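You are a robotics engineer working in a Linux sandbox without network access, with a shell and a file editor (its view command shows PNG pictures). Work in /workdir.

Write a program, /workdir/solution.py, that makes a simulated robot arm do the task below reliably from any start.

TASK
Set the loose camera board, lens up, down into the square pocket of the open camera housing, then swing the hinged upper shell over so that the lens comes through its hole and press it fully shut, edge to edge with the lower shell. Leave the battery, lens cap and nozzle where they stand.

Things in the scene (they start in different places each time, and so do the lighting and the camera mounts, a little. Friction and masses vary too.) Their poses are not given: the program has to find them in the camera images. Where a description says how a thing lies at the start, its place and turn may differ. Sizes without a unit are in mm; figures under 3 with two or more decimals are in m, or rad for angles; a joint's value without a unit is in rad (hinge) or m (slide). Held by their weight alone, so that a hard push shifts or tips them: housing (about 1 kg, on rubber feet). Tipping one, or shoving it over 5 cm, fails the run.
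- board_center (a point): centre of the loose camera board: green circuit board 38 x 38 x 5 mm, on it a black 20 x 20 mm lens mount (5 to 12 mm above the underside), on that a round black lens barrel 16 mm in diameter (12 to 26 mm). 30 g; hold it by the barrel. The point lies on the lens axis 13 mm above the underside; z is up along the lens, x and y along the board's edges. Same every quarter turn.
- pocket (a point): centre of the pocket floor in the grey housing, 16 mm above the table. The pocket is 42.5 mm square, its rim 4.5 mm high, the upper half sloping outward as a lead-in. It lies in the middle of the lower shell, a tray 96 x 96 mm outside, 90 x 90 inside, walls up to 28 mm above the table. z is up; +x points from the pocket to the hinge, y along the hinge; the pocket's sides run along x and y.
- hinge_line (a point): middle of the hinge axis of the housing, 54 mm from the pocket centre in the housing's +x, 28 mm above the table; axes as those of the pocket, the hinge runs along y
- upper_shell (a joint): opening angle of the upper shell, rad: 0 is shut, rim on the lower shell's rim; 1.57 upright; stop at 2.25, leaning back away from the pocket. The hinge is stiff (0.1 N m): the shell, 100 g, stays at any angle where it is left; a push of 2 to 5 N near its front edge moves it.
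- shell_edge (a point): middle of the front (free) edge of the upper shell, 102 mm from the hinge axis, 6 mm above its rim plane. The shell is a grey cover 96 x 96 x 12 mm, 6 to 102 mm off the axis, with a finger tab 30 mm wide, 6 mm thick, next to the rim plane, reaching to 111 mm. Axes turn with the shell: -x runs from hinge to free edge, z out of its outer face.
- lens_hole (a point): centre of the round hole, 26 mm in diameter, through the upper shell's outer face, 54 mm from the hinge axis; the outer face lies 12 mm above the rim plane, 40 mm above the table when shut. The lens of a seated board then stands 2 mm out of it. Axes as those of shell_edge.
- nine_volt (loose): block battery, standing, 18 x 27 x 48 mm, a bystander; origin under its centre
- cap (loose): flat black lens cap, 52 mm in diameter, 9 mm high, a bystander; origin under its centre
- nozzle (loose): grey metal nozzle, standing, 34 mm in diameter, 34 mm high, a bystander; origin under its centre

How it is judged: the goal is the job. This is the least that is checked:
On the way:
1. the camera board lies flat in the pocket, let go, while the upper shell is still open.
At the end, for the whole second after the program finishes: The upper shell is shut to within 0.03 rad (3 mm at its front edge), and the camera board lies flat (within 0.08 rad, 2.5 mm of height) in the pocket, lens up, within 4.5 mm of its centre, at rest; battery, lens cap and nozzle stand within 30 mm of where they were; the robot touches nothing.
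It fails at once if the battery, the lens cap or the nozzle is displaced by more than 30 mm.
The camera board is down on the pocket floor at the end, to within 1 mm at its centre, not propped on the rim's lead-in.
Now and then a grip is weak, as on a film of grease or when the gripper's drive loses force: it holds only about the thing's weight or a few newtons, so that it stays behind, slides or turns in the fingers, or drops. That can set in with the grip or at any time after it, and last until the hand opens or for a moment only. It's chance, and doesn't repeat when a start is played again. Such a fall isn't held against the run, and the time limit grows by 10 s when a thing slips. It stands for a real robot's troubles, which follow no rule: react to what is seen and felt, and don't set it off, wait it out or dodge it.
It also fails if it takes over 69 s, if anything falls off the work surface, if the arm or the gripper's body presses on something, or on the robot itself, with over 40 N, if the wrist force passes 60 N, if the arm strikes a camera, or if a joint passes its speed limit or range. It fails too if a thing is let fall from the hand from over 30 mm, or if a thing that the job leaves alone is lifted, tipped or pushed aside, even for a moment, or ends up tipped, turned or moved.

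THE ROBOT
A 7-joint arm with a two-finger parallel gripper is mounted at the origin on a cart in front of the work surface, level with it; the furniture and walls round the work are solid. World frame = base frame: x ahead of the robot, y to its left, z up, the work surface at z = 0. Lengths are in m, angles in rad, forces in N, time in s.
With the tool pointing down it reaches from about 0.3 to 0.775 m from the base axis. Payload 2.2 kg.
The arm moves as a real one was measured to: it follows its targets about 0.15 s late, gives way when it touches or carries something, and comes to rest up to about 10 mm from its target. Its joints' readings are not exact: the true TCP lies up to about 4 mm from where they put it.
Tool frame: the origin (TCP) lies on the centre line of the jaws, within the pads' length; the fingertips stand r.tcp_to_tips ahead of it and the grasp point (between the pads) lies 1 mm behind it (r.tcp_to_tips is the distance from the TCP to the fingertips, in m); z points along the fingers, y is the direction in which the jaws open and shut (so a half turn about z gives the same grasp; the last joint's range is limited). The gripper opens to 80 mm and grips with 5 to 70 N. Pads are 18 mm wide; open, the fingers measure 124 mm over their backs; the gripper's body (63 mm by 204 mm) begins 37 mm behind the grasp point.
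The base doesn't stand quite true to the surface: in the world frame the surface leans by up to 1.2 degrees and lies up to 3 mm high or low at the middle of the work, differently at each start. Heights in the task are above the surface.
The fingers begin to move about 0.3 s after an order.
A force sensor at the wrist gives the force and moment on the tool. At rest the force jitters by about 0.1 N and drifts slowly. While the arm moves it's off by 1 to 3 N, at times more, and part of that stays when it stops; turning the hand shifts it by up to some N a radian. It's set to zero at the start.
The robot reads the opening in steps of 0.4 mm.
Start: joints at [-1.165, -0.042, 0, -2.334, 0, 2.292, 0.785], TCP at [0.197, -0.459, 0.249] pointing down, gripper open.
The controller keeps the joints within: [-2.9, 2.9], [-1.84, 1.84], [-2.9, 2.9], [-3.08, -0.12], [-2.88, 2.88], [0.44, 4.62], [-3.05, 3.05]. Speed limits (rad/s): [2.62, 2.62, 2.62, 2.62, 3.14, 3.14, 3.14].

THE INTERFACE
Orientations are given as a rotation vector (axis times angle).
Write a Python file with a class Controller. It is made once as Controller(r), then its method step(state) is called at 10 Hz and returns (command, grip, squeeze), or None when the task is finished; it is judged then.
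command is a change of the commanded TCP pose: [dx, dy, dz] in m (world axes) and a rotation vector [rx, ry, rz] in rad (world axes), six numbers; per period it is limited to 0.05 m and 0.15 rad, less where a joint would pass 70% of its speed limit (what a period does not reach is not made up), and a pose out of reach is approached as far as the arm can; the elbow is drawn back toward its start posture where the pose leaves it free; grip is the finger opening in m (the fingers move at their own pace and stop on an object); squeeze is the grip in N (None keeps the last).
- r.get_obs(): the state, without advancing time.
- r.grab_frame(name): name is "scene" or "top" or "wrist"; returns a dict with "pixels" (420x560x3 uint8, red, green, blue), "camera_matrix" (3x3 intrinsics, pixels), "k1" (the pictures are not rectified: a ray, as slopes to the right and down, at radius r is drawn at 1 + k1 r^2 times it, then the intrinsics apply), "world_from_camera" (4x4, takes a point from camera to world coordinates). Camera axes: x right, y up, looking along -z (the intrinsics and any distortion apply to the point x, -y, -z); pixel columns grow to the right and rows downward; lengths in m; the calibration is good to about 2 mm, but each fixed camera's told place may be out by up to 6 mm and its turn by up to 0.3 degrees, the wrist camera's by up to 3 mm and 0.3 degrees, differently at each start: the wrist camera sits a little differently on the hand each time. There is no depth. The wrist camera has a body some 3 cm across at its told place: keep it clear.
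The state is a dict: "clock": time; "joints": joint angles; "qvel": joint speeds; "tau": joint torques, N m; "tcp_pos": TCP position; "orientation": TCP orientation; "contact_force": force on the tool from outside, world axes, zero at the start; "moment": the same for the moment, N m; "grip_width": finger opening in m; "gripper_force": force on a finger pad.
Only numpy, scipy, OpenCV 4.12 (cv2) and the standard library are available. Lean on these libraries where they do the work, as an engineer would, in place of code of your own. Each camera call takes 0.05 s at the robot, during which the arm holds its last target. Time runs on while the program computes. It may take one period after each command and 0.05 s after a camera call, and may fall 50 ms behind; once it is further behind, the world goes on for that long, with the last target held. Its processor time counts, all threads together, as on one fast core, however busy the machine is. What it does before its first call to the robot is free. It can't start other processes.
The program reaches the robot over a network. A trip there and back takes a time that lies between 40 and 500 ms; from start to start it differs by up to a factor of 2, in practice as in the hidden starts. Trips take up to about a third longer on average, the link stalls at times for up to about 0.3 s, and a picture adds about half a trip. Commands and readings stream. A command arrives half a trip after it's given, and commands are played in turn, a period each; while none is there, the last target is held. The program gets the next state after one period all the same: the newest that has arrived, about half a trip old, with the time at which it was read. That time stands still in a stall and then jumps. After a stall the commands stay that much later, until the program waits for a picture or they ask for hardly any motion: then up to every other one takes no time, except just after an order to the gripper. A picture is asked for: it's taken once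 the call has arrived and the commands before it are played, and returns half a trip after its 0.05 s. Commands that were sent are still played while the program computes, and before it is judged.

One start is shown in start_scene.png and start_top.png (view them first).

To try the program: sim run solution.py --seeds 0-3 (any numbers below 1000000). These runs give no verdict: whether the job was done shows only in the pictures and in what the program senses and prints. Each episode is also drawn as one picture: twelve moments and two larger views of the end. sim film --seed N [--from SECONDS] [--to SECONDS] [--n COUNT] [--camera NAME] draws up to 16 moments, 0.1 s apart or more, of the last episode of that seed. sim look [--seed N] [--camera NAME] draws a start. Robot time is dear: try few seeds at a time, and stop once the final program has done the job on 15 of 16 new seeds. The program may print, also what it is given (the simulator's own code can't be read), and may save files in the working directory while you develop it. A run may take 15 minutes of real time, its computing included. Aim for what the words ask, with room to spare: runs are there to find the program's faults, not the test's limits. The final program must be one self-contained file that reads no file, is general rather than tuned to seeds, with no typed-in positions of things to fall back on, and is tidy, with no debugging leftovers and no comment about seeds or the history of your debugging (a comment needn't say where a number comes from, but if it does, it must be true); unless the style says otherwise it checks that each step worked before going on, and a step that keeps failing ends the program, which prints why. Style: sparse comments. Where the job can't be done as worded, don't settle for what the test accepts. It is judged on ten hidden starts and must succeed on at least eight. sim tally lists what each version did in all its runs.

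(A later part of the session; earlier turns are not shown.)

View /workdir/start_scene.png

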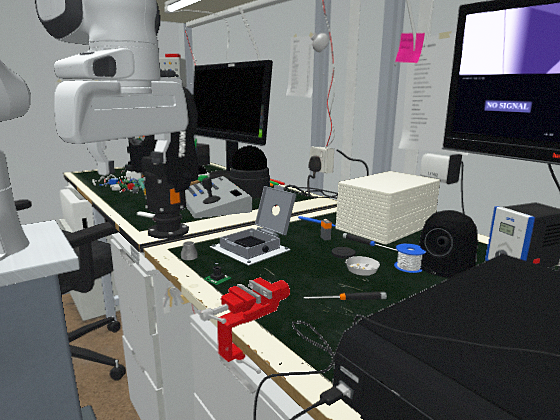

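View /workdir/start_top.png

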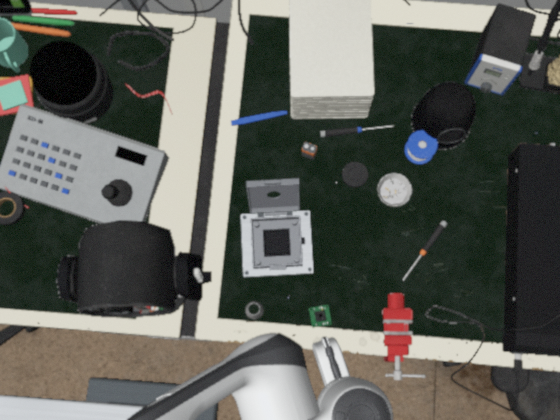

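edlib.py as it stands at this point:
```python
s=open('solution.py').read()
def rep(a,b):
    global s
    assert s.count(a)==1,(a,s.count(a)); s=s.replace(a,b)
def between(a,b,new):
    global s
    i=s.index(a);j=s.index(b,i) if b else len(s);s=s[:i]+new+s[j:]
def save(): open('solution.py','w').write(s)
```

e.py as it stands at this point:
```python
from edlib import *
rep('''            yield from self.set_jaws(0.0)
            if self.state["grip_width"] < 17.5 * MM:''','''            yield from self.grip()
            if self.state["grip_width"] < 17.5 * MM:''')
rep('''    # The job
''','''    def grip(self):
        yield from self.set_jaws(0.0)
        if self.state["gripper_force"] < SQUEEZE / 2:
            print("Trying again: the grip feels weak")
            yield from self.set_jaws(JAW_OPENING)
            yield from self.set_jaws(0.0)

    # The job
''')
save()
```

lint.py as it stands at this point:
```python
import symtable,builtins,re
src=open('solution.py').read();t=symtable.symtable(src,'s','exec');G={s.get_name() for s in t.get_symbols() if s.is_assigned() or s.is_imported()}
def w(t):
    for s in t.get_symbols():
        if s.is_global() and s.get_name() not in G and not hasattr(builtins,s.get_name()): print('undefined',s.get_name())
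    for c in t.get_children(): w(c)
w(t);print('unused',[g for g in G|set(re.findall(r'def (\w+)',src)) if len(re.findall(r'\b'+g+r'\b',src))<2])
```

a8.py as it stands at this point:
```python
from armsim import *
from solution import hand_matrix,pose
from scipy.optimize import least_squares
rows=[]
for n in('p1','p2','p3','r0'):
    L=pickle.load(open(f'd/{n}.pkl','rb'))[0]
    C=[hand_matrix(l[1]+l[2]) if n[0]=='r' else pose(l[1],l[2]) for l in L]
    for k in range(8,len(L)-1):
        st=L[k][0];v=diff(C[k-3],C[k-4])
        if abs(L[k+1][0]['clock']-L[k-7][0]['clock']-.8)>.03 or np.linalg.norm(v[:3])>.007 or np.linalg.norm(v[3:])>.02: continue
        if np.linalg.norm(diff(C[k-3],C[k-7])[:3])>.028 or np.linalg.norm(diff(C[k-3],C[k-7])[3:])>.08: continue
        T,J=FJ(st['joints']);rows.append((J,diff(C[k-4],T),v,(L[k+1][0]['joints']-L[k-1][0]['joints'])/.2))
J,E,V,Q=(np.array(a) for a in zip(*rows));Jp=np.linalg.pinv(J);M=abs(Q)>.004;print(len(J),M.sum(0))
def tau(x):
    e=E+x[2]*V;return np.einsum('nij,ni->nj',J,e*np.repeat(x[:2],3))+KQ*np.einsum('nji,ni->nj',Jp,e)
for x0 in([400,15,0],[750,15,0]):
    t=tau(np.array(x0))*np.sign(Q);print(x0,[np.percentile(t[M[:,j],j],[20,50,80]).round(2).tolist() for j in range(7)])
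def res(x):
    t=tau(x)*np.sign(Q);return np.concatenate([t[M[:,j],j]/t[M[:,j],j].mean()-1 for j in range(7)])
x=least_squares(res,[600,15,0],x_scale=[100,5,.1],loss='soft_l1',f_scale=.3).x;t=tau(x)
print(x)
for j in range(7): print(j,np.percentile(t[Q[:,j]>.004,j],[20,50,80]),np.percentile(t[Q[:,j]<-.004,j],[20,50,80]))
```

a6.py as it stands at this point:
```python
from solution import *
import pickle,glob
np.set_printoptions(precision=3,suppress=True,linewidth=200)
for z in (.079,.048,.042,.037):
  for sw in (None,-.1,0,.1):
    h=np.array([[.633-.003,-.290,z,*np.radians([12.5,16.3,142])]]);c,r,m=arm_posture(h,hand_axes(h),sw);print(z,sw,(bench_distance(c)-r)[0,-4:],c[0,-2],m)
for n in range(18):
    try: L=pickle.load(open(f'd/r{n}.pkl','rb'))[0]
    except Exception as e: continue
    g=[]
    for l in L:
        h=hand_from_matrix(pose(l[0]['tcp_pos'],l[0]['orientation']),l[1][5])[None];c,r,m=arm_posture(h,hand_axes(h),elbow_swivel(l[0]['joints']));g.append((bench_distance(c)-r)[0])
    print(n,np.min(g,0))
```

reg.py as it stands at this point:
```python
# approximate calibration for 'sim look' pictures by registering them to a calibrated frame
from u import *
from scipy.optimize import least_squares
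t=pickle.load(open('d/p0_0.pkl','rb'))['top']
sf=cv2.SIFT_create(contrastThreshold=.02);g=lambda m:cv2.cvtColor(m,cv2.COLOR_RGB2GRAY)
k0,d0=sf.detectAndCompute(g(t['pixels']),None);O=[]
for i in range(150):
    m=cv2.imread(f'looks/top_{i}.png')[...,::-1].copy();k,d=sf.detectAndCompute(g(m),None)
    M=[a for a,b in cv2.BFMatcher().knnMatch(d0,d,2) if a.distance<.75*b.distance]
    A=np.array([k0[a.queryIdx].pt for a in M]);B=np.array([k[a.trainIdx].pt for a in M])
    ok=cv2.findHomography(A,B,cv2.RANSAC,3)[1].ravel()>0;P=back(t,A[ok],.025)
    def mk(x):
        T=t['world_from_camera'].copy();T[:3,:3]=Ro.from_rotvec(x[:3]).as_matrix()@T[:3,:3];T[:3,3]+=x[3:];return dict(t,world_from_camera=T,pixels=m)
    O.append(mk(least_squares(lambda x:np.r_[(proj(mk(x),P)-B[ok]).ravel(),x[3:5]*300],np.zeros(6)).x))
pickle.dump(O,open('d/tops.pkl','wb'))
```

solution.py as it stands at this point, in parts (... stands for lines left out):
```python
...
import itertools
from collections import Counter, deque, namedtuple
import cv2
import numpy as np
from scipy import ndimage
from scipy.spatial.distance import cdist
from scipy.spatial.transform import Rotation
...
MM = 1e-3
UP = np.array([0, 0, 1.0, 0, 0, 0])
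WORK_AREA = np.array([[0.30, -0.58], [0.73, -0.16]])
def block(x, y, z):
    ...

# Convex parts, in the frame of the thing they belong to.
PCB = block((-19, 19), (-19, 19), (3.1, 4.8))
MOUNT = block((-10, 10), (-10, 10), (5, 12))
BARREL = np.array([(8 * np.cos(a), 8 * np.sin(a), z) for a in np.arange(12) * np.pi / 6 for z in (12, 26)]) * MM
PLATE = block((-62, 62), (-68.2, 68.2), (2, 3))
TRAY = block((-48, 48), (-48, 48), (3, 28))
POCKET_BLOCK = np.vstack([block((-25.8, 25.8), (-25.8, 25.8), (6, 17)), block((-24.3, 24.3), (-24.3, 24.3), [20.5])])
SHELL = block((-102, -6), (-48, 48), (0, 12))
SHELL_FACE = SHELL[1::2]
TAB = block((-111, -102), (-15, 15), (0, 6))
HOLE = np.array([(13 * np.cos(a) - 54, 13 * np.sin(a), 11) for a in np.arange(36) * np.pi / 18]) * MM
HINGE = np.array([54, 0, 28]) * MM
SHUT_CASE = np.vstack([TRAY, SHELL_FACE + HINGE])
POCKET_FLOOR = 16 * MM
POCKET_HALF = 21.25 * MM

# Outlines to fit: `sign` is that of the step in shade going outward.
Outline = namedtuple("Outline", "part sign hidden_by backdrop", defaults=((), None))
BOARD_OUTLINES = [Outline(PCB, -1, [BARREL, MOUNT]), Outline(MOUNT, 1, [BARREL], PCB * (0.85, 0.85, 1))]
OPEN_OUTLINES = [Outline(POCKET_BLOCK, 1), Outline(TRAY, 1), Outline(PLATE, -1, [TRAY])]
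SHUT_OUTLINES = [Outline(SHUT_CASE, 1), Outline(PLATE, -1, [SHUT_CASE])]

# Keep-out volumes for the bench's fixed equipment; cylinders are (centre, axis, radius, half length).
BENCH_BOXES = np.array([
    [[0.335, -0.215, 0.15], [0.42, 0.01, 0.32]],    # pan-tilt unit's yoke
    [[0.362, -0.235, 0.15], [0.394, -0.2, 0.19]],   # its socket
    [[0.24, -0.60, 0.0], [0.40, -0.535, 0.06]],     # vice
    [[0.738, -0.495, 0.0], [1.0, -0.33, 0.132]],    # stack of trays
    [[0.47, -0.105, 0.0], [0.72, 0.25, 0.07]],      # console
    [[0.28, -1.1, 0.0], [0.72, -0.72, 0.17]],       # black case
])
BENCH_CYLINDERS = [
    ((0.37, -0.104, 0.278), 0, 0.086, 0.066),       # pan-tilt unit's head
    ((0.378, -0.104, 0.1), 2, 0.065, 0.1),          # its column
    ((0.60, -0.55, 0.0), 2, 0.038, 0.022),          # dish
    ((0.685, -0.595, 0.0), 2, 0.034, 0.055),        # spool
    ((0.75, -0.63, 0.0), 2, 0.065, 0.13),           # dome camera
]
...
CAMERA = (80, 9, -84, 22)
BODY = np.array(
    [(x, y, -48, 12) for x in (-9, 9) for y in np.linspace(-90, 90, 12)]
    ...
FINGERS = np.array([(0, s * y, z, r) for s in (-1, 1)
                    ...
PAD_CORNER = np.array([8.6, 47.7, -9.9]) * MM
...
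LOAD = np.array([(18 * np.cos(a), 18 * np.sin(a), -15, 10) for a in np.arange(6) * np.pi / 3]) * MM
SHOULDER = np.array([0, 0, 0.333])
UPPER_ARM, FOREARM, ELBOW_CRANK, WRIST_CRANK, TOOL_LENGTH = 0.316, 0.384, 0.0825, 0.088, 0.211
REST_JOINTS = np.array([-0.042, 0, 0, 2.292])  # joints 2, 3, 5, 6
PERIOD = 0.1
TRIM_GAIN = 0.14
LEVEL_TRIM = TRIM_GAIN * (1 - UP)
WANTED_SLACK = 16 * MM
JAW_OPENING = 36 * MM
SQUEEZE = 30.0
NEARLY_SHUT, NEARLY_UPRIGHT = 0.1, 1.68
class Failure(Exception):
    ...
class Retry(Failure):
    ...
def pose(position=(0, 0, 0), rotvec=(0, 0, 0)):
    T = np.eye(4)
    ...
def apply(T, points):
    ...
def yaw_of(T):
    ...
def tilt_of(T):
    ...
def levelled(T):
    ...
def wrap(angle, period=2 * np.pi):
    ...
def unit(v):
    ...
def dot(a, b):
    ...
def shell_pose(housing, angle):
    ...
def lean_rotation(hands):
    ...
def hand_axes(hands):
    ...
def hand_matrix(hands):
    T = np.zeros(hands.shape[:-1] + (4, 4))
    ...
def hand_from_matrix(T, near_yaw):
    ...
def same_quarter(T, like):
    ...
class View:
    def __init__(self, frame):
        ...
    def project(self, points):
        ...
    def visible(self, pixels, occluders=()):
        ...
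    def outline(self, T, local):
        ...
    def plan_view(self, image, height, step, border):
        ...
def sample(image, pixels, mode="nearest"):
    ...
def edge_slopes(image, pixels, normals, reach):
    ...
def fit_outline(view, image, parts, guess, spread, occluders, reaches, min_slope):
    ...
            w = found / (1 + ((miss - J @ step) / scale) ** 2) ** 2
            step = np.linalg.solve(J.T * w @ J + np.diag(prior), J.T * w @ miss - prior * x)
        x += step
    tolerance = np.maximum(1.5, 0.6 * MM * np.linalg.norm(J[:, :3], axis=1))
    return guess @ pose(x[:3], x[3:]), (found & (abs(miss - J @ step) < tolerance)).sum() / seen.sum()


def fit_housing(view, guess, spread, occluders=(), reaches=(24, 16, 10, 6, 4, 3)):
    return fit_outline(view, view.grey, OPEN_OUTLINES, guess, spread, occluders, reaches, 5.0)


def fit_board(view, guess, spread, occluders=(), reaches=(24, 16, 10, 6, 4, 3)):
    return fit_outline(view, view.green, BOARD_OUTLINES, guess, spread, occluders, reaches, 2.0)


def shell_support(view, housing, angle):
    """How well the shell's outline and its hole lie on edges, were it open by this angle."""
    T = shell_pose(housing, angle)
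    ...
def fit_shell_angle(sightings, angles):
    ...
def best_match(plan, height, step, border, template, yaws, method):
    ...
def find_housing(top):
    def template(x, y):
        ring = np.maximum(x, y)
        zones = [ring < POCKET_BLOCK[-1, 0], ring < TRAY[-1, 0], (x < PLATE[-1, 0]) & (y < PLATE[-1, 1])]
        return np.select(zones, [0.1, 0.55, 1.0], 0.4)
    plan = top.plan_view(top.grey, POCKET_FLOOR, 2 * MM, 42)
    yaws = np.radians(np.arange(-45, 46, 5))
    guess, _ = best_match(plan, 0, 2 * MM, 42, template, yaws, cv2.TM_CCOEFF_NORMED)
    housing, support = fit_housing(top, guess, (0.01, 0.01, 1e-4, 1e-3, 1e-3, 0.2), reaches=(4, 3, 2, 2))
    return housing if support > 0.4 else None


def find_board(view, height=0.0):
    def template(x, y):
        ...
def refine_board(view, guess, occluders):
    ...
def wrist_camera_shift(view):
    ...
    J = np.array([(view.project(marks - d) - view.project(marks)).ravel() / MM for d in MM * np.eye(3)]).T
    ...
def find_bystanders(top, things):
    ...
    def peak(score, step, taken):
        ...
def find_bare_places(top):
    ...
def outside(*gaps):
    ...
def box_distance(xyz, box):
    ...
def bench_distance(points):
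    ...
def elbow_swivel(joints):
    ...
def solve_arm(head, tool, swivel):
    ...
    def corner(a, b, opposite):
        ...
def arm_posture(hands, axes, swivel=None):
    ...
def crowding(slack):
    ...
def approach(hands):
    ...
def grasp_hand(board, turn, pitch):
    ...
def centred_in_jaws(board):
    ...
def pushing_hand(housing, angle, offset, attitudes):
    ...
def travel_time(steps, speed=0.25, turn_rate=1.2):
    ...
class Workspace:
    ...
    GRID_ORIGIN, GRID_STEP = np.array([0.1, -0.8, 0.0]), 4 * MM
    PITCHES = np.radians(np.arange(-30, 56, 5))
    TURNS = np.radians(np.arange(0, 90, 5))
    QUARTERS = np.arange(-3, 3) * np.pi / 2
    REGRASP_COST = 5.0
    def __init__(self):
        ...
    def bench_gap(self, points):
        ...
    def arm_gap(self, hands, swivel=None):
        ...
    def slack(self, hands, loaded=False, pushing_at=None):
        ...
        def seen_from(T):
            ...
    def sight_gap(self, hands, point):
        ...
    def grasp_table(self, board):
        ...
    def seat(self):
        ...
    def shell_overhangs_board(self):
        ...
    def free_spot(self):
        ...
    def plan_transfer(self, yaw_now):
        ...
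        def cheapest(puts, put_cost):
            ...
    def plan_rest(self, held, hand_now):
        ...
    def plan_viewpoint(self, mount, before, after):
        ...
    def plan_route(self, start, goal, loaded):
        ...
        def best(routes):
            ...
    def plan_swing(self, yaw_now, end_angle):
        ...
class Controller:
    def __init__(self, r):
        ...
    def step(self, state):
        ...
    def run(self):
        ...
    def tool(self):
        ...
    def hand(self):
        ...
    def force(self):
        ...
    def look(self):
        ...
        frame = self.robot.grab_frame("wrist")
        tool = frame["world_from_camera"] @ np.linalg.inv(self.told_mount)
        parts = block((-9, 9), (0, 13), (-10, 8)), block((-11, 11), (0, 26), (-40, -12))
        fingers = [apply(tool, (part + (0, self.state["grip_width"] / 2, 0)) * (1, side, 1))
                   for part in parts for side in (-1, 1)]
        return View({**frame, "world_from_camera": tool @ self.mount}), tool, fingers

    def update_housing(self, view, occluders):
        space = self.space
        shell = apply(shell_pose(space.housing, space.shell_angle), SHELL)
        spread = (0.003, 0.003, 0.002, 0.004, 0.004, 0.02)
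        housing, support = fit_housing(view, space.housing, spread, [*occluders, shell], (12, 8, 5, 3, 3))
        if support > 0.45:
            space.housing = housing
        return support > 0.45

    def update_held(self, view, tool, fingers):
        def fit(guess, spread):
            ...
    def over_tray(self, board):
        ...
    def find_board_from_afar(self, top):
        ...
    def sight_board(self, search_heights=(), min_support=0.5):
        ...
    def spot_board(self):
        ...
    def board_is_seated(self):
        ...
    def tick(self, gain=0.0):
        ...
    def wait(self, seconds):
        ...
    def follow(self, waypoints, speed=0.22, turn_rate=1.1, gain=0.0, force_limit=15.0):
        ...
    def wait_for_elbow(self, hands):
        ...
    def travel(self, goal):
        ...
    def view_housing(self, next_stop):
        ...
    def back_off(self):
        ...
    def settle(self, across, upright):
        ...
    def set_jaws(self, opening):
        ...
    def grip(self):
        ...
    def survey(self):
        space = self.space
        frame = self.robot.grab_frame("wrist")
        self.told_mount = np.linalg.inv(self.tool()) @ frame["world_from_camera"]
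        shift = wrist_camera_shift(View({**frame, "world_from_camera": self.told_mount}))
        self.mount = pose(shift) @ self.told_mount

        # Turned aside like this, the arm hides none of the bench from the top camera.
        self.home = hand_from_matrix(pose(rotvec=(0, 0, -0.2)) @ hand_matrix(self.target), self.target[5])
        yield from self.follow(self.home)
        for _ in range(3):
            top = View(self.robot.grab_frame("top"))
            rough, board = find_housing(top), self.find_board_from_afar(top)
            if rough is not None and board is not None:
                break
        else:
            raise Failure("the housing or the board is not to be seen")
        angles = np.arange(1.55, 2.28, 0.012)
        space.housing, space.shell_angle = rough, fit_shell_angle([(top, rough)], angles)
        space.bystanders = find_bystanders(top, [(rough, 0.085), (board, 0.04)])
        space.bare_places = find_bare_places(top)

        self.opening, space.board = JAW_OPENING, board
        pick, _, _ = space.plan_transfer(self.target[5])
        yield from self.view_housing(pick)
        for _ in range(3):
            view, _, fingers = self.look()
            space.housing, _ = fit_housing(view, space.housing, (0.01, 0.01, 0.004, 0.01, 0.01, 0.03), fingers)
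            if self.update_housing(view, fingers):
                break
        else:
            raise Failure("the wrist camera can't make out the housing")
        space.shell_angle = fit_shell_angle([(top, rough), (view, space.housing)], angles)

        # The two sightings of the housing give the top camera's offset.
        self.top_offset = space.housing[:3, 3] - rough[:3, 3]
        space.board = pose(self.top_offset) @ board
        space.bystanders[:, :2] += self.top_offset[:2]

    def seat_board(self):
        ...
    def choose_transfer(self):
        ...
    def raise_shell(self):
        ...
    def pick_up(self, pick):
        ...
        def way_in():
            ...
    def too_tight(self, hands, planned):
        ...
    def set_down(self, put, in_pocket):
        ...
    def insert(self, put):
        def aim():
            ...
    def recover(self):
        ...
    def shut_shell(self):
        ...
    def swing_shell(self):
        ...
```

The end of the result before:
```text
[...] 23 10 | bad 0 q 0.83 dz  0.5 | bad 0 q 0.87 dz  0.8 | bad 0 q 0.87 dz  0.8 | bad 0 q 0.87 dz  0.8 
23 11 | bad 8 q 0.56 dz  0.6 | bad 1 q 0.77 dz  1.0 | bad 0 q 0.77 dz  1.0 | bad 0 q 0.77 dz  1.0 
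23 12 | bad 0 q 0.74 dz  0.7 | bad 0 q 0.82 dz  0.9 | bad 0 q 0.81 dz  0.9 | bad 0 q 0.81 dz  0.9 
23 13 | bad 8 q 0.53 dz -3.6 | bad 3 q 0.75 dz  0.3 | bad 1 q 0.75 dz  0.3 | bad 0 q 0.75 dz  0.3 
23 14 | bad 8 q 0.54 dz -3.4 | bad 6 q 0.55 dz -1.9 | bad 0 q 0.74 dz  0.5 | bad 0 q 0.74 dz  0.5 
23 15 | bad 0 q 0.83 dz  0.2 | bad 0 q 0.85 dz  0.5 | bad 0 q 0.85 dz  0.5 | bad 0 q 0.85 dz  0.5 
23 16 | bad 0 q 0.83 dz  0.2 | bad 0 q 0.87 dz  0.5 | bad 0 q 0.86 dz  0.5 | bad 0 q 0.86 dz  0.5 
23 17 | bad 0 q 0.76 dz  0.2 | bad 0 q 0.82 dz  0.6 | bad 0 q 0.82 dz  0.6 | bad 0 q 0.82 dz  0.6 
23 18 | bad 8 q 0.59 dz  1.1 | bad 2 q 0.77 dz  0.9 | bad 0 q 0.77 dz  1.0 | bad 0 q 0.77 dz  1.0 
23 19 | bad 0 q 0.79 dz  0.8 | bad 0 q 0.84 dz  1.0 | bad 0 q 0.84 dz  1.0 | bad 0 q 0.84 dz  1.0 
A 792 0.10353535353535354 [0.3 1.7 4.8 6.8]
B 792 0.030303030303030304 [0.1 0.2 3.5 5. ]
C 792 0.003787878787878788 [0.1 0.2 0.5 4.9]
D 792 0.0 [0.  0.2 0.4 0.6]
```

```bash
cd /workdir; cat > e.py <<'E'
from edlib import *
rep('''POCKET_BLOCK = np.vstack''','''TRAY_FLOOR, INNER_RIM = (block((-45, 45), (-45, 45), [z]) for z in (6, 28))
POCKET_BLOCK = np.vstack''')
rep('''OPEN_OUTLINES = [Outline(POCKET_BLOCK, 1), Outline(TRAY, 1), Outline(PLATE, -1, [TRAY])]
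''','''BOLD_OUTLINES = [Outline(POCKET_BLOCK, 1), Outline(INNER_RIM, 1, [TRAY_FLOOR]), Outline(PLATE, -1, [TRAY])]
OPEN_OUTLINES = [*BOLD_OUTLINES, Outline(TRAY, 1)]
''')
between('def fit_housing(','def fit_board(','''def fit_housing(view, guess, occluders, reaches):
    """Slide the housing sideways onto its bold edges, then fit its whole pose."""
    slid, _ = fit_outline(
        view, view.grey, BOLD_OUTLINES, guess, (0.005, 0.005, 3e-4, 1e-4, 1e-4, 0.002), occluders, reaches, 12.0)
    return fit_outline(
        view, view.grey, OPEN_OUTLINES, slid, (0.003, 0.003, 0.002, 0.004, 0.004, 0.02), occluders, (4, 3, 3), 5.0)


''')
rep('''    housing, support = fit_housing(top, guess, (0.01, 0.01, 1e-4, 1e-3, 1e-3, 0.2), reaches=(4, 3, 2, 2))
''','''    housing, support = fit_outline(
        top, top.grey, OPEN_OUTLINES, guess, (0.01, 0.01, 1e-4, 1e-3, 1e-3, 0.2), (), (4, 3, 2, 2), 5.0)
''')
rep("def update_housing(self, view, occluders):","def update_housing(self, view, occluders, reaches=(16, 10, 6)):")
rep('''        spread = (0.003, 0.003, 0.002, 0.004, 0.004, 0.02)
        housing, support = fit_housing(view, space.housing, spread, [*occluders, shell], (12, 8, 5, 3, 3))
''','''        housing, support = fit_housing(view, space.housing, [*occluders, shell], reaches)
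''')
rep('''            space.housing, _ = fit_housing(view, space.housing, (0.01, 0.01, 0.004, 0.01, 0.01, 0.03), fingers)
''','''            space.housing, _ = fit_housing(view, space.housing, fingers, (28, 20, 12, 6))
''')
rep("def update_housing(self, view, occluders, reaches=(16, 10, 6)):","def update_housing(self, view, occluders):")
rep("[*occluders, shell], reaches)","[*occluders, shell], (16, 10, 6))")
save()
E
cp solution.py sol_v17.py; python3 e.py; python3 lint.py; sed -i "s/' PBH'/' PBhH'/" dbg_tail.py
cat > a8.py <<'E'
from solution import *
import sol_v17 as old, pickle
np.set_printoptions(precision=2,suppress=True,linewidth=220)
rng=np.random.default_rng(1)
for n in range(1,24):
    L,FR,FITS=pickle.load(open(f'd/r{n}.pkl','rb'))
    H=[x for x in FITS if len(x[1])==3 and abs(x[1][1]).max()>.04]
    if len(H)<3: continue
    i,_,g,T,q,occ=H[2];v=View(FR[i])
    def new(p): return fit_housing(v,fit_housing(v,p,occ[:-1],(28,20,12,6))[0],occ,(16,10,6))
    def o(p): return old.fit_housing(v,old.fit_housing(v,p,(0.01,0.01,0.004,0.01,0.01,0.03),occ[:-1])[0],(0.003,0.003,0.002,0.004,0.004,0.02),occ,(12,8,5,3,3))
    ref,q=new(T);P=[pose(rng.uniform(-1,1,3)*(.013,.013,.006))@levelled(ref)@pose(rotvec=(0,0,rng.uniform(-.025,.025))) for _ in range(20)]
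    print(n,'q %.2f'%q,[sum(np.linalg.norm((f(p)[0]-ref)[:3,3])>.002 for p in P) for f in (o,new)],'tilt',np.degrees(T[:2,2]),np.degrees(new(H[1][2])[0][:2,2]))
D=[]
for f in pickle.load(open('d/tops.pkl','rb')):
    v=View(f);a,b=find_housing(v),old.find_housing(v);D.append([1e3*np.linalg.norm((a-b)[:3,3]),abs(np.degrees(yaw_of(a)-yaw_of(b)))])
print(np.max(D,0))
E
OMP_NUM_THREADS=1 python3 a8.py | sed 's/np.int64//g'
```

```text
unused ['Controller']
1 q 0.82 [(0), (0)] tilt [-0.07 -0.09] [-0.05 -0.07]
2 q 0.78 [(0), (0)] tilt [ 0.13 -0.15] [-0.03  0.07]
3 q 0.80 [(0), (0)] tilt [0.14 0.17] [0.07 0.09]
5 q 0.79 [(1), (0)] tilt [0.28 0.15] [0.04 0.08]
6 q 0.79 [(0), (0)] tilt [ 0.15 -0.09] [0.08 0.04]
7 q 0.77 [(0), (0)] tilt [-0.04  0.12] [-0.07  0.02]
8 q 0.74 [(0), (0)] tilt [-0.14 -0.37] [-0.04 -0.08]
9 q 0.83 [(0), (0)] tilt [0.24 0.21] [0.08 0.14]
10 q 0.84 [(2), (3)] tilt [-0.18  0.1 ] [-0.07  0.05]
11 q 0.82 [(0), (0)] tilt [0.3  0.24] [0.06 0.1 ]
12 q 0.92 [(0), (0)] tilt [ 0.   -0.26] [-0.06 -0.13]
13 q 0.83 [(0), (0)] tilt [-0.11 -0.33] [-0.04 -0.14]
14 q 0.88 [(0), (0)] tilt [ 0.1  -0.15] [-0.02 -0.04]
15 q 0.85 [(0), (0)] tilt [ 0.25 -0.2 ] [ 0.07 -0.13]
16 q 0.94 [(0), (0)] tilt [0.41 0.27] [0.13 0.07]
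17 q 0.77 [(0), (0)] tilt [ 0.01 -0.48] [ 0.03 -0.18]
18 q 0.94 [(0), (0)] tilt [0.41 0.26] [0.14 0.07]
19 q 0.82 [(0), (0)] tilt [0.11 0.04] [0.05 0.05]
20 q 0.78 [(0), (0)] tilt [ 0.   -0.47] [ 0.03 -0.18]
21 q 0.83 [(0), (0)] tilt [-0.11 -0.32] [-0.05 -0.14]
22 q 0.79 [(0), (0)] tilt [ 0.19 -0.06] [0.09 0.05]
23 q 0.72 [(0), (0)] tilt [-0.11  0.07] [-0.08  0.04]
[0.56 0.14]
```

```bash
cd /workdir; sim run solution.py --seeds 200,210-213 | tee v2.txt | cut -c1-200
```

```text
seed 200: ran (36.79 s, 1.02 s of it while the program computed)
  peaks (forces smoothed over 0.04 s; joint_speed as a share of its limit): {'wrist_N': 16.77, 'joint_speed': 0.52}
  printed:
    The board is seated and the shell is shut.
seed 210: ran (34.56 s, 0.96 s of it while the program computed)
  peaks (forces smoothed over 0.04 s; joint_speed as a share of its limit): {'wrist_N': 13.86, 'joint_speed': 0.53}
  printed:
    The board is seated and the shell is shut.
seed 211: ran (34.93 s, 0.97 s of it while the program computed)
  peaks (forces smoothed over 0.04 s; joint_speed as a share of its limit): {'wrist_N': 12.03, 'joint_speed': 0.46}
  printed:
    The board is seated and the shell is shut.
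seed 212: ran (41.65 s, 0.99 s of it while the program computed)
  peaks (forces smoothed over 0.04 s; joint_speed as a share of its limit): {'wrist_N': 13.54, 'joint_speed': 0.38}
  printed:
    Trying again: the grip feels weak
    The board is seated and the shell is shut.
seed 213: ran (34.68 s, 0.87 s of it while the program computed)
  peaks (forces smoothed over 0.04 s; joint_speed as a share of its limit): {'wrist_N': 14.23, 'joint_speed': 0.47}
  printed:
    The board is seated and the shell is shut.
seed 200 drawn, picture: /workdir/pics/film_40_200.png
seed 210 drawn, picture: /workdir/pics/film_40_210.png
seed 211 drawn, picture: /workdir/pics/film_40_211.png
seed 212 drawn, picture: /workdir/pics/film_40_212.png
seed 213 drawn, picture: /workdir/pics/film_40_213.png
5 run
```

```bash
cd /workdir; sim run solution.py --seeds 214-217 | tee v3.txt | cut -c1-200
```

```text
seed 214: ran (37.16 s, 0.95 s of it while the program computed)
  peaks (forces smoothed over 0.04 s; joint_speed as a share of its limit): {'wrist_N': 14.57, 'joint_speed': 0.47}
  printed:
    The board is seated and the shell is shut.
seed 215: ran (35.28 s, 0.89 s of it while the program computed)
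  peaks (forces smoothed over 0.04 s; joint_speed as a share of its limit): {'wrist_N': 14.54, 'joint_speed': 0.4}
  printed:
    The board is seated and the shell is shut.
seed 216: ran (37.48 s, 0.91 s of it while the program computed)
  peaks (forces smoothed over 0.04 s; joint_speed as a share of its limit): {'wrist_N': 12.73, 'joint_speed': 0.52}
  printed:
    The board is seated and the shell is shut.
seed 217: ran (52.52 s, 1.23 s of it while the program computed)
  peaks (forces smoothed over 0.04 s; joint_speed as a share of its limit): {'wrist_N': 14.46, 'joint_speed': 0.5}
  printed:
    The board is seated and the shell is shut.
seed 214 drawn, picture: /workdir/pics/film_44_214.png
seed 215 drawn, picture: /workdir/pics/film_44_215.png
seed 216 drawn, picture: /workdir/pics/film_44_216.png
seed 217 drawn, picture: /workdir/pics/film_44_217.png
4 run
```

```bash
cd /workdir; sim run solution.py --seeds 218-221 | tee v4.txt | cut -c1-200
```

```text
seed 218: ran (54.1 s, 1.21 s of it while the program computed)
  peaks (forces smoothed over 0.04 s; joint_speed as a share of its limit): {'wrist_N': 11.99, 'joint_speed': 0.5}
  printed:
    The board is seated and the shell is shut.
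seed 219: ran (35.47 s, 0.86 s of it while the program computed)
  peaks (forces smoothed over 0.04 s; joint_speed as a share of its limit): {'wrist_N': 15.15, 'joint_speed': 0.38}
  printed:
    The board is seated and the shell is shut.
seed 220: ran (41.88 s, 1.17 s of it while the program computed)
  peaks (forces smoothed over 0.04 s; joint_speed as a share of its limit): {'wrist_N': 13.04, 'joint_speed': 0.61}
  printed:
    Trying again: the board slipped out of the fingers
    The board is seated and the shell is shut.
seed 221: ran (34.53 s, 0.92 s of it while the program computed)
  peaks (forces smoothed over 0.04 s; joint_speed as a share of its limit): {'wrist_N': 13.18, 'joint_speed': 0.5}
  printed:
    The board is seated and the shell is shut.
seed 218 drawn, picture: /workdir/pics/film_48_218.png
seed 219 drawn, picture: /workdir/pics/film_48_219.png
seed 220 drawn, picture: /workdir/pics/film_48_220.png
seed 221 drawn, picture: /workdir/pics/film_48_221.png
4 run
```

```bash
cd /workdir; sim tally | tail -4; ls v*.txt; ls pics | grep -E "_22[2-5]"
```

```text
version 16, dev.py: 2 runs, on seeds 6,106; peak wrist force 15 N, highest fall 2 mm, largest shift of a thing to be left alone 0 mm
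version 17, solution.py: 4 runs, on seeds 200-203; peak wrist force 17 N, highest fall 0 mm, largest shift of a thing to be left alone 0 mm
version 18, dev.py: 1 runs, on seeds 200; peak wrist force 10 N, highest fall 0 mm, largest shift of a thing to be left alone 0 mm
version 19, solution.py as it stands: 13 runs, on seeds 200,210-221; peak wrist force 17 N, highest fall 0 mm, largest shift of a thing to be left alone 0 mm
v1.txt
v2.txt
v3.txt
v4.txt
```

```bash
cd /workdir; sim run solution.py --seeds 222-225 | tee v5.txt | cut -c1-200; python3 - <<'E'
import cv2,glob,numpy as np
I=[]
for s in range(210,226):
    m=cv2.imread(sorted(glob.glob(f'pics/film_*_{s}.png'))[-1])[675:,:600];m=cv2.resize(m,(480,360),interpolation=cv2.INTER_AREA);cv2.putText(m,str(s),(410,25),0,.8,(0,255,255),2);I.append(m)
cv2.imwrite('m.png',np.vstack([np.hstack(I[i:i+4]) for i in range(0,16,4)]))
E
sim tally | tail -1
```

View /workdir/m.png

View /workdir/pics/film_48_220.png

```text
seed 222: ran (35.61 s, 0.99 s of it while the program computed)
  peaks (forces smoothed over 0.04 s; joint_speed as a share of its limit): {'wrist_N': 12.78, 'joint_speed': 0.41}
  printed:
    The board is seated and the shell is shut.
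seed 223: ran (35.19 s, 1.0 s of it while the program computed)
  peaks (forces smoothed over 0.04 s; joint_speed as a share of its limit): {'wrist_N': 13.79, 'joint_speed': 0.61}
  printed:
    The board is seated and the shell is shut.
seed 224: ran (34.33 s, 1.05 s of it while the program computed)
  peaks (forces smoothed over 0.04 s; joint_speed as a share of its limit): {'wrist_N': 16.05, 'joint_speed': 0.4}
  printed:
    The board is seated and the shell is shut.
seed 225: ran (39.36 s, 1.16 s of it while the program computed)
  peaks (forces smoothed over 0.04 s; joint_speed as a share of its limit): {'wrist_N': 14.45, 'joint_speed': 0.44}
  printed:
    The board is seated and the shell is shut.
seed 222 drawn, picture: /workdir/pics/film_52_222.png
seed 223 drawn, picture: /workdir/pics/film_52_223.png
seed 224 drawn, picture: /workdir/pics/film_52_224.png
seed 225 drawn, picture: /workdir/pics/film_52_225.png
4 run
version 19, solution.py as it stands: 17 runs, on seeds 200,210-225; peak wrist force 17 N, highest fall 0 mm, largest shift of a thing to be left alone 0 mm
```

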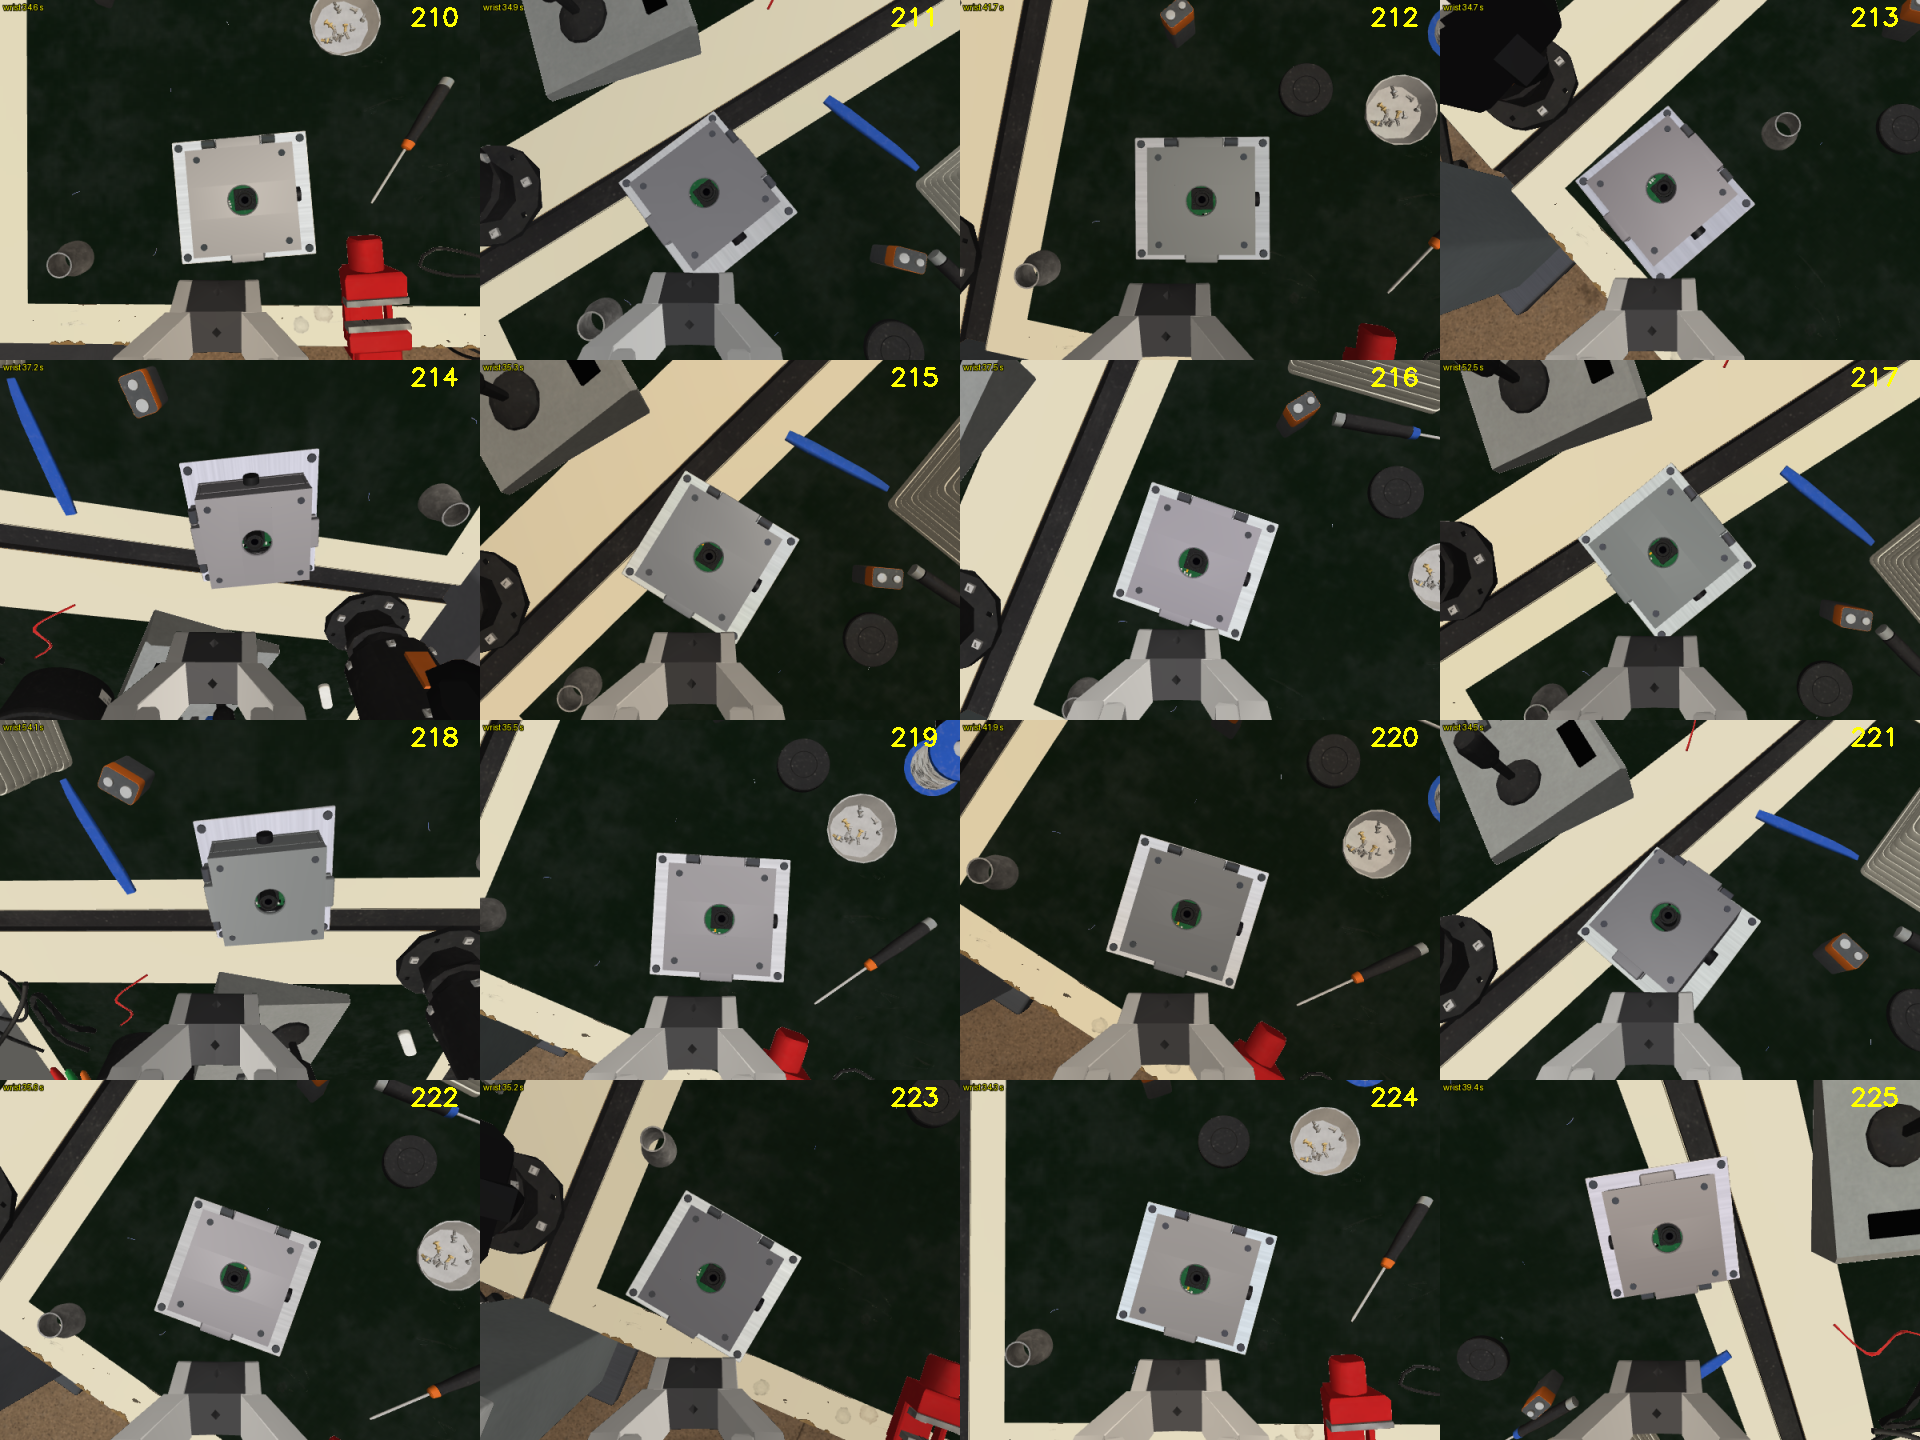

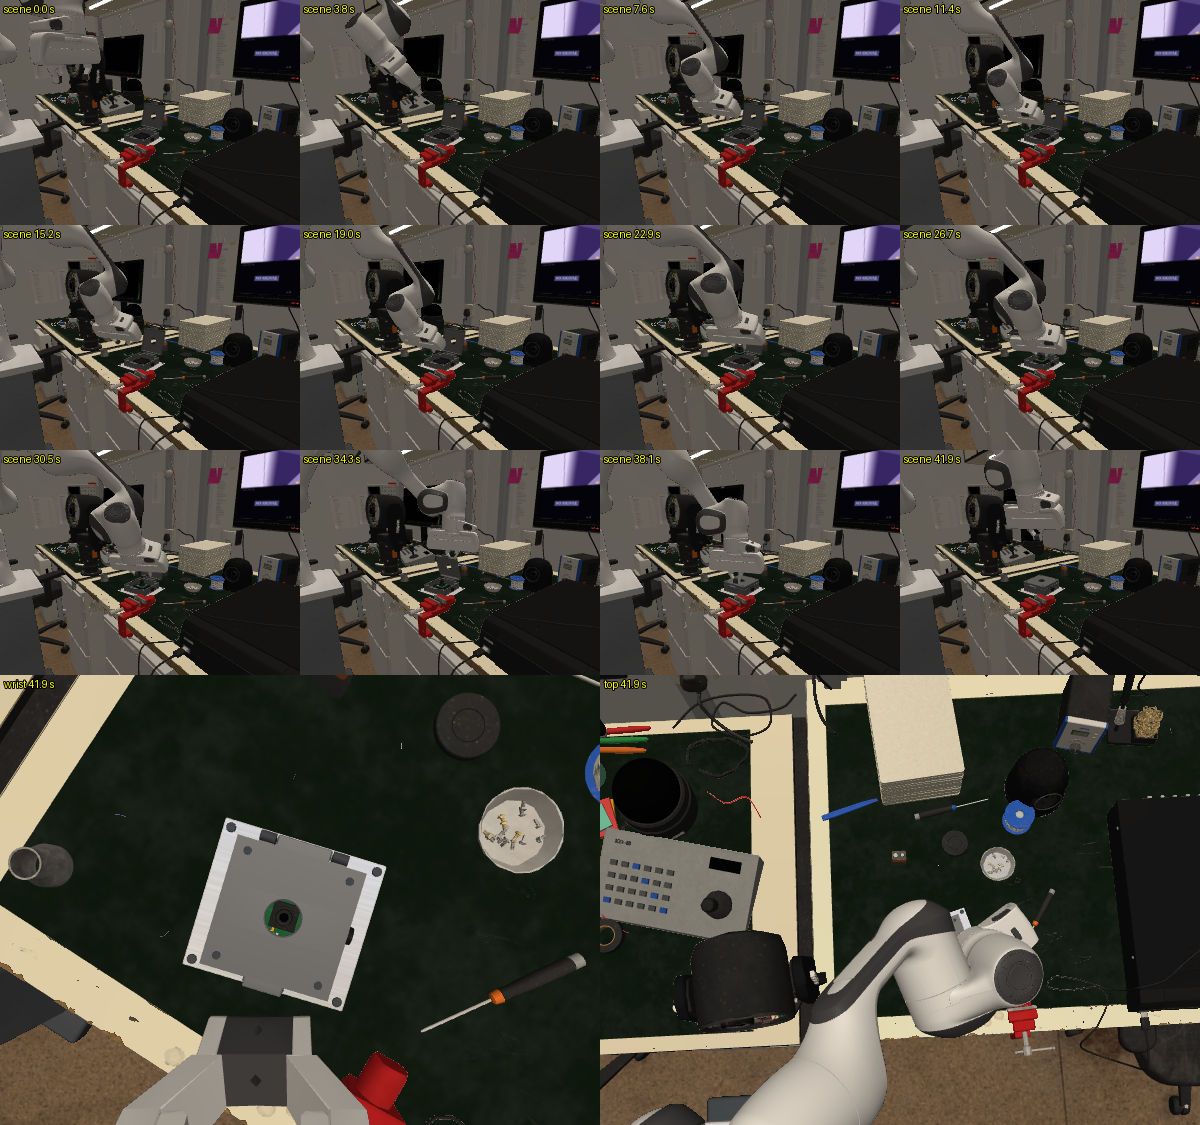

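```bash
cd /workdir; python3 lint.py; wc -l solution.py; grep -nE "^(import|from) |print\(|open\(|pickle|seed|debug|TODO" solution.py; grep -n "#" solution.py | cut -c1-150; sim tally | tail -9
```

```text
unused ['Controller']
1105 solution.py
6:import itertools
7:from collections import Counter, deque, namedtuple
9:import cv2
10:import numpy as np
11:from scipy import ndimage
12:from scipy.spatial.distance import cdist
13:from scipy.spatial.transform import Rotation
714:            print(f"Stopped: {why}")
724:        print("The board is seated and the shell is shut.")
886:            print("Trying again: the grip feels weak")
950:                print(f"Trying again: {problem}")
1084:            print("Trying again: the shell is not shut")
27:# Convex parts, in the frame of the thing they belong to.
44:# Outlines to fit: `sign` is that of the step in shade going outward.
51:# Keep-out volumes for the bench's fixed equipment; cylinders are (centre, axis, radius, half length).
53:    [[0.335, -0.215, 0.15], [0.42, 0.01, 0.32]],    # pan-tilt unit's yoke
54:    [[0.362, -0.235, 0.15], [0.394, -0.2, 0.19]],   # its socket
55:    [[0.24, -0.60, 0.0], [0.40, -0.535, 0.06]],     # vice
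56:    [[0.738, -0.495, 0.0], [1.0, -0.33, 0.132]],    # stack of trays
57:    [[0.47, -0.105, 0.0], [0.72, 0.25, 0.07]],      # console
58:    [[0.28, -1.1, 0.0], [0.72, -0.72, 0.17]],       # black case
61:    ((0.37, -0.104, 0.278), 0, 0.086, 0.066),       # pan-tilt unit's head
62:    ((0.378, -0.104, 0.1), 2, 0.065, 0.1),          # its column
63:    ((0.60, -0.55, 0.0), 2, 0.038, 0.022),          # dish
64:    ((0.685, -0.595, 0.0), 2, 0.034, 0.055),        # spool
65:    ((0.75, -0.63, 0.0), 2, 0.065, 0.13),           # dome camera
68:# Spheres (x, y, z, radius) that cover the hand, in the tool frame.
79:# Spheres that cover a carried board, in world axes from the TCP.
84:REST_JOINTS = np.array([-0.042, 0, 0, 2.292])  # joints 2, 3, 5, 6
171:# ---------------------------------------------------------------- vision
371:    # The nozzle's mouth shows as a thin bright ring.
392:# ---------------------------------------------------------------- planning
445:        # The elbow comes to rest where the middle joints are nearest their start.
688:# ---------------------------------------------------------------- control
701:        self.held = None  # the board's pose in the tool frame
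726:    # Sensing
797:        # Distance is what a picture tells least well, so slide the board along the line of sight to the floor.
803:    # Moving
890:    # The job
899:        # Turned aside like this, the arm hides none of the bench from the top camera.
926:        # The two sightings of the housing give the top camera's offset.
998:            yield from self.set_jaws(JAW_OPENING)  # the pads caught the lens mount
version 11, dev.py: 4 runs, on seeds 19,22,28,59; peak wrist force 16 N, highest fall 0 mm, largest shift of a thing to be left alone 0 mm
version 12, dev.py: 4 runs, on seeds 1,66-67,106; peak wrist force 17 N, highest fall 0 mm, largest shift of a thing to be left alone 0 mm
version 13, dev.py: 1 runs, on seeds 66; peak wrist force 1 N, highest fall 0 mm, largest shift of a thing to be left alone 0 mm
version 14, dev.py: 1 runs, on seeds 66; peak wrist force 3 N, highest fall 0 mm, largest shift of a thing to be left alone 0 mm
version 15, dev.py: 3 runs, on seeds 1,22,66; peak wrist force 14 N, highest fall 0 mm, largest shift of a thing to be left alone 0 mm
version 16, dev.py: 2 runs, on seeds 6,106; peak wrist force 15 N, highest fall 2 mm, largest shift of a thing to be left alone 0 mm
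version 17, solution.py: 4 runs, on seeds 200-203; peak wrist force 17 N, highest fall 0 mm, largest shift of a thing to be left alone 0 mm
version 18, dev.py: 1 runs, on seeds 200; peak wrist force 10 N, highest fall 0 mm, largest shift of a thing to be left alone 0 mm
version 19, solution.py as it stands: 17 runs, on seeds 200,210-225; peak wrist force 17 N, highest fall 0 mm, largest shift of a thing to be left alone 0 mm
```

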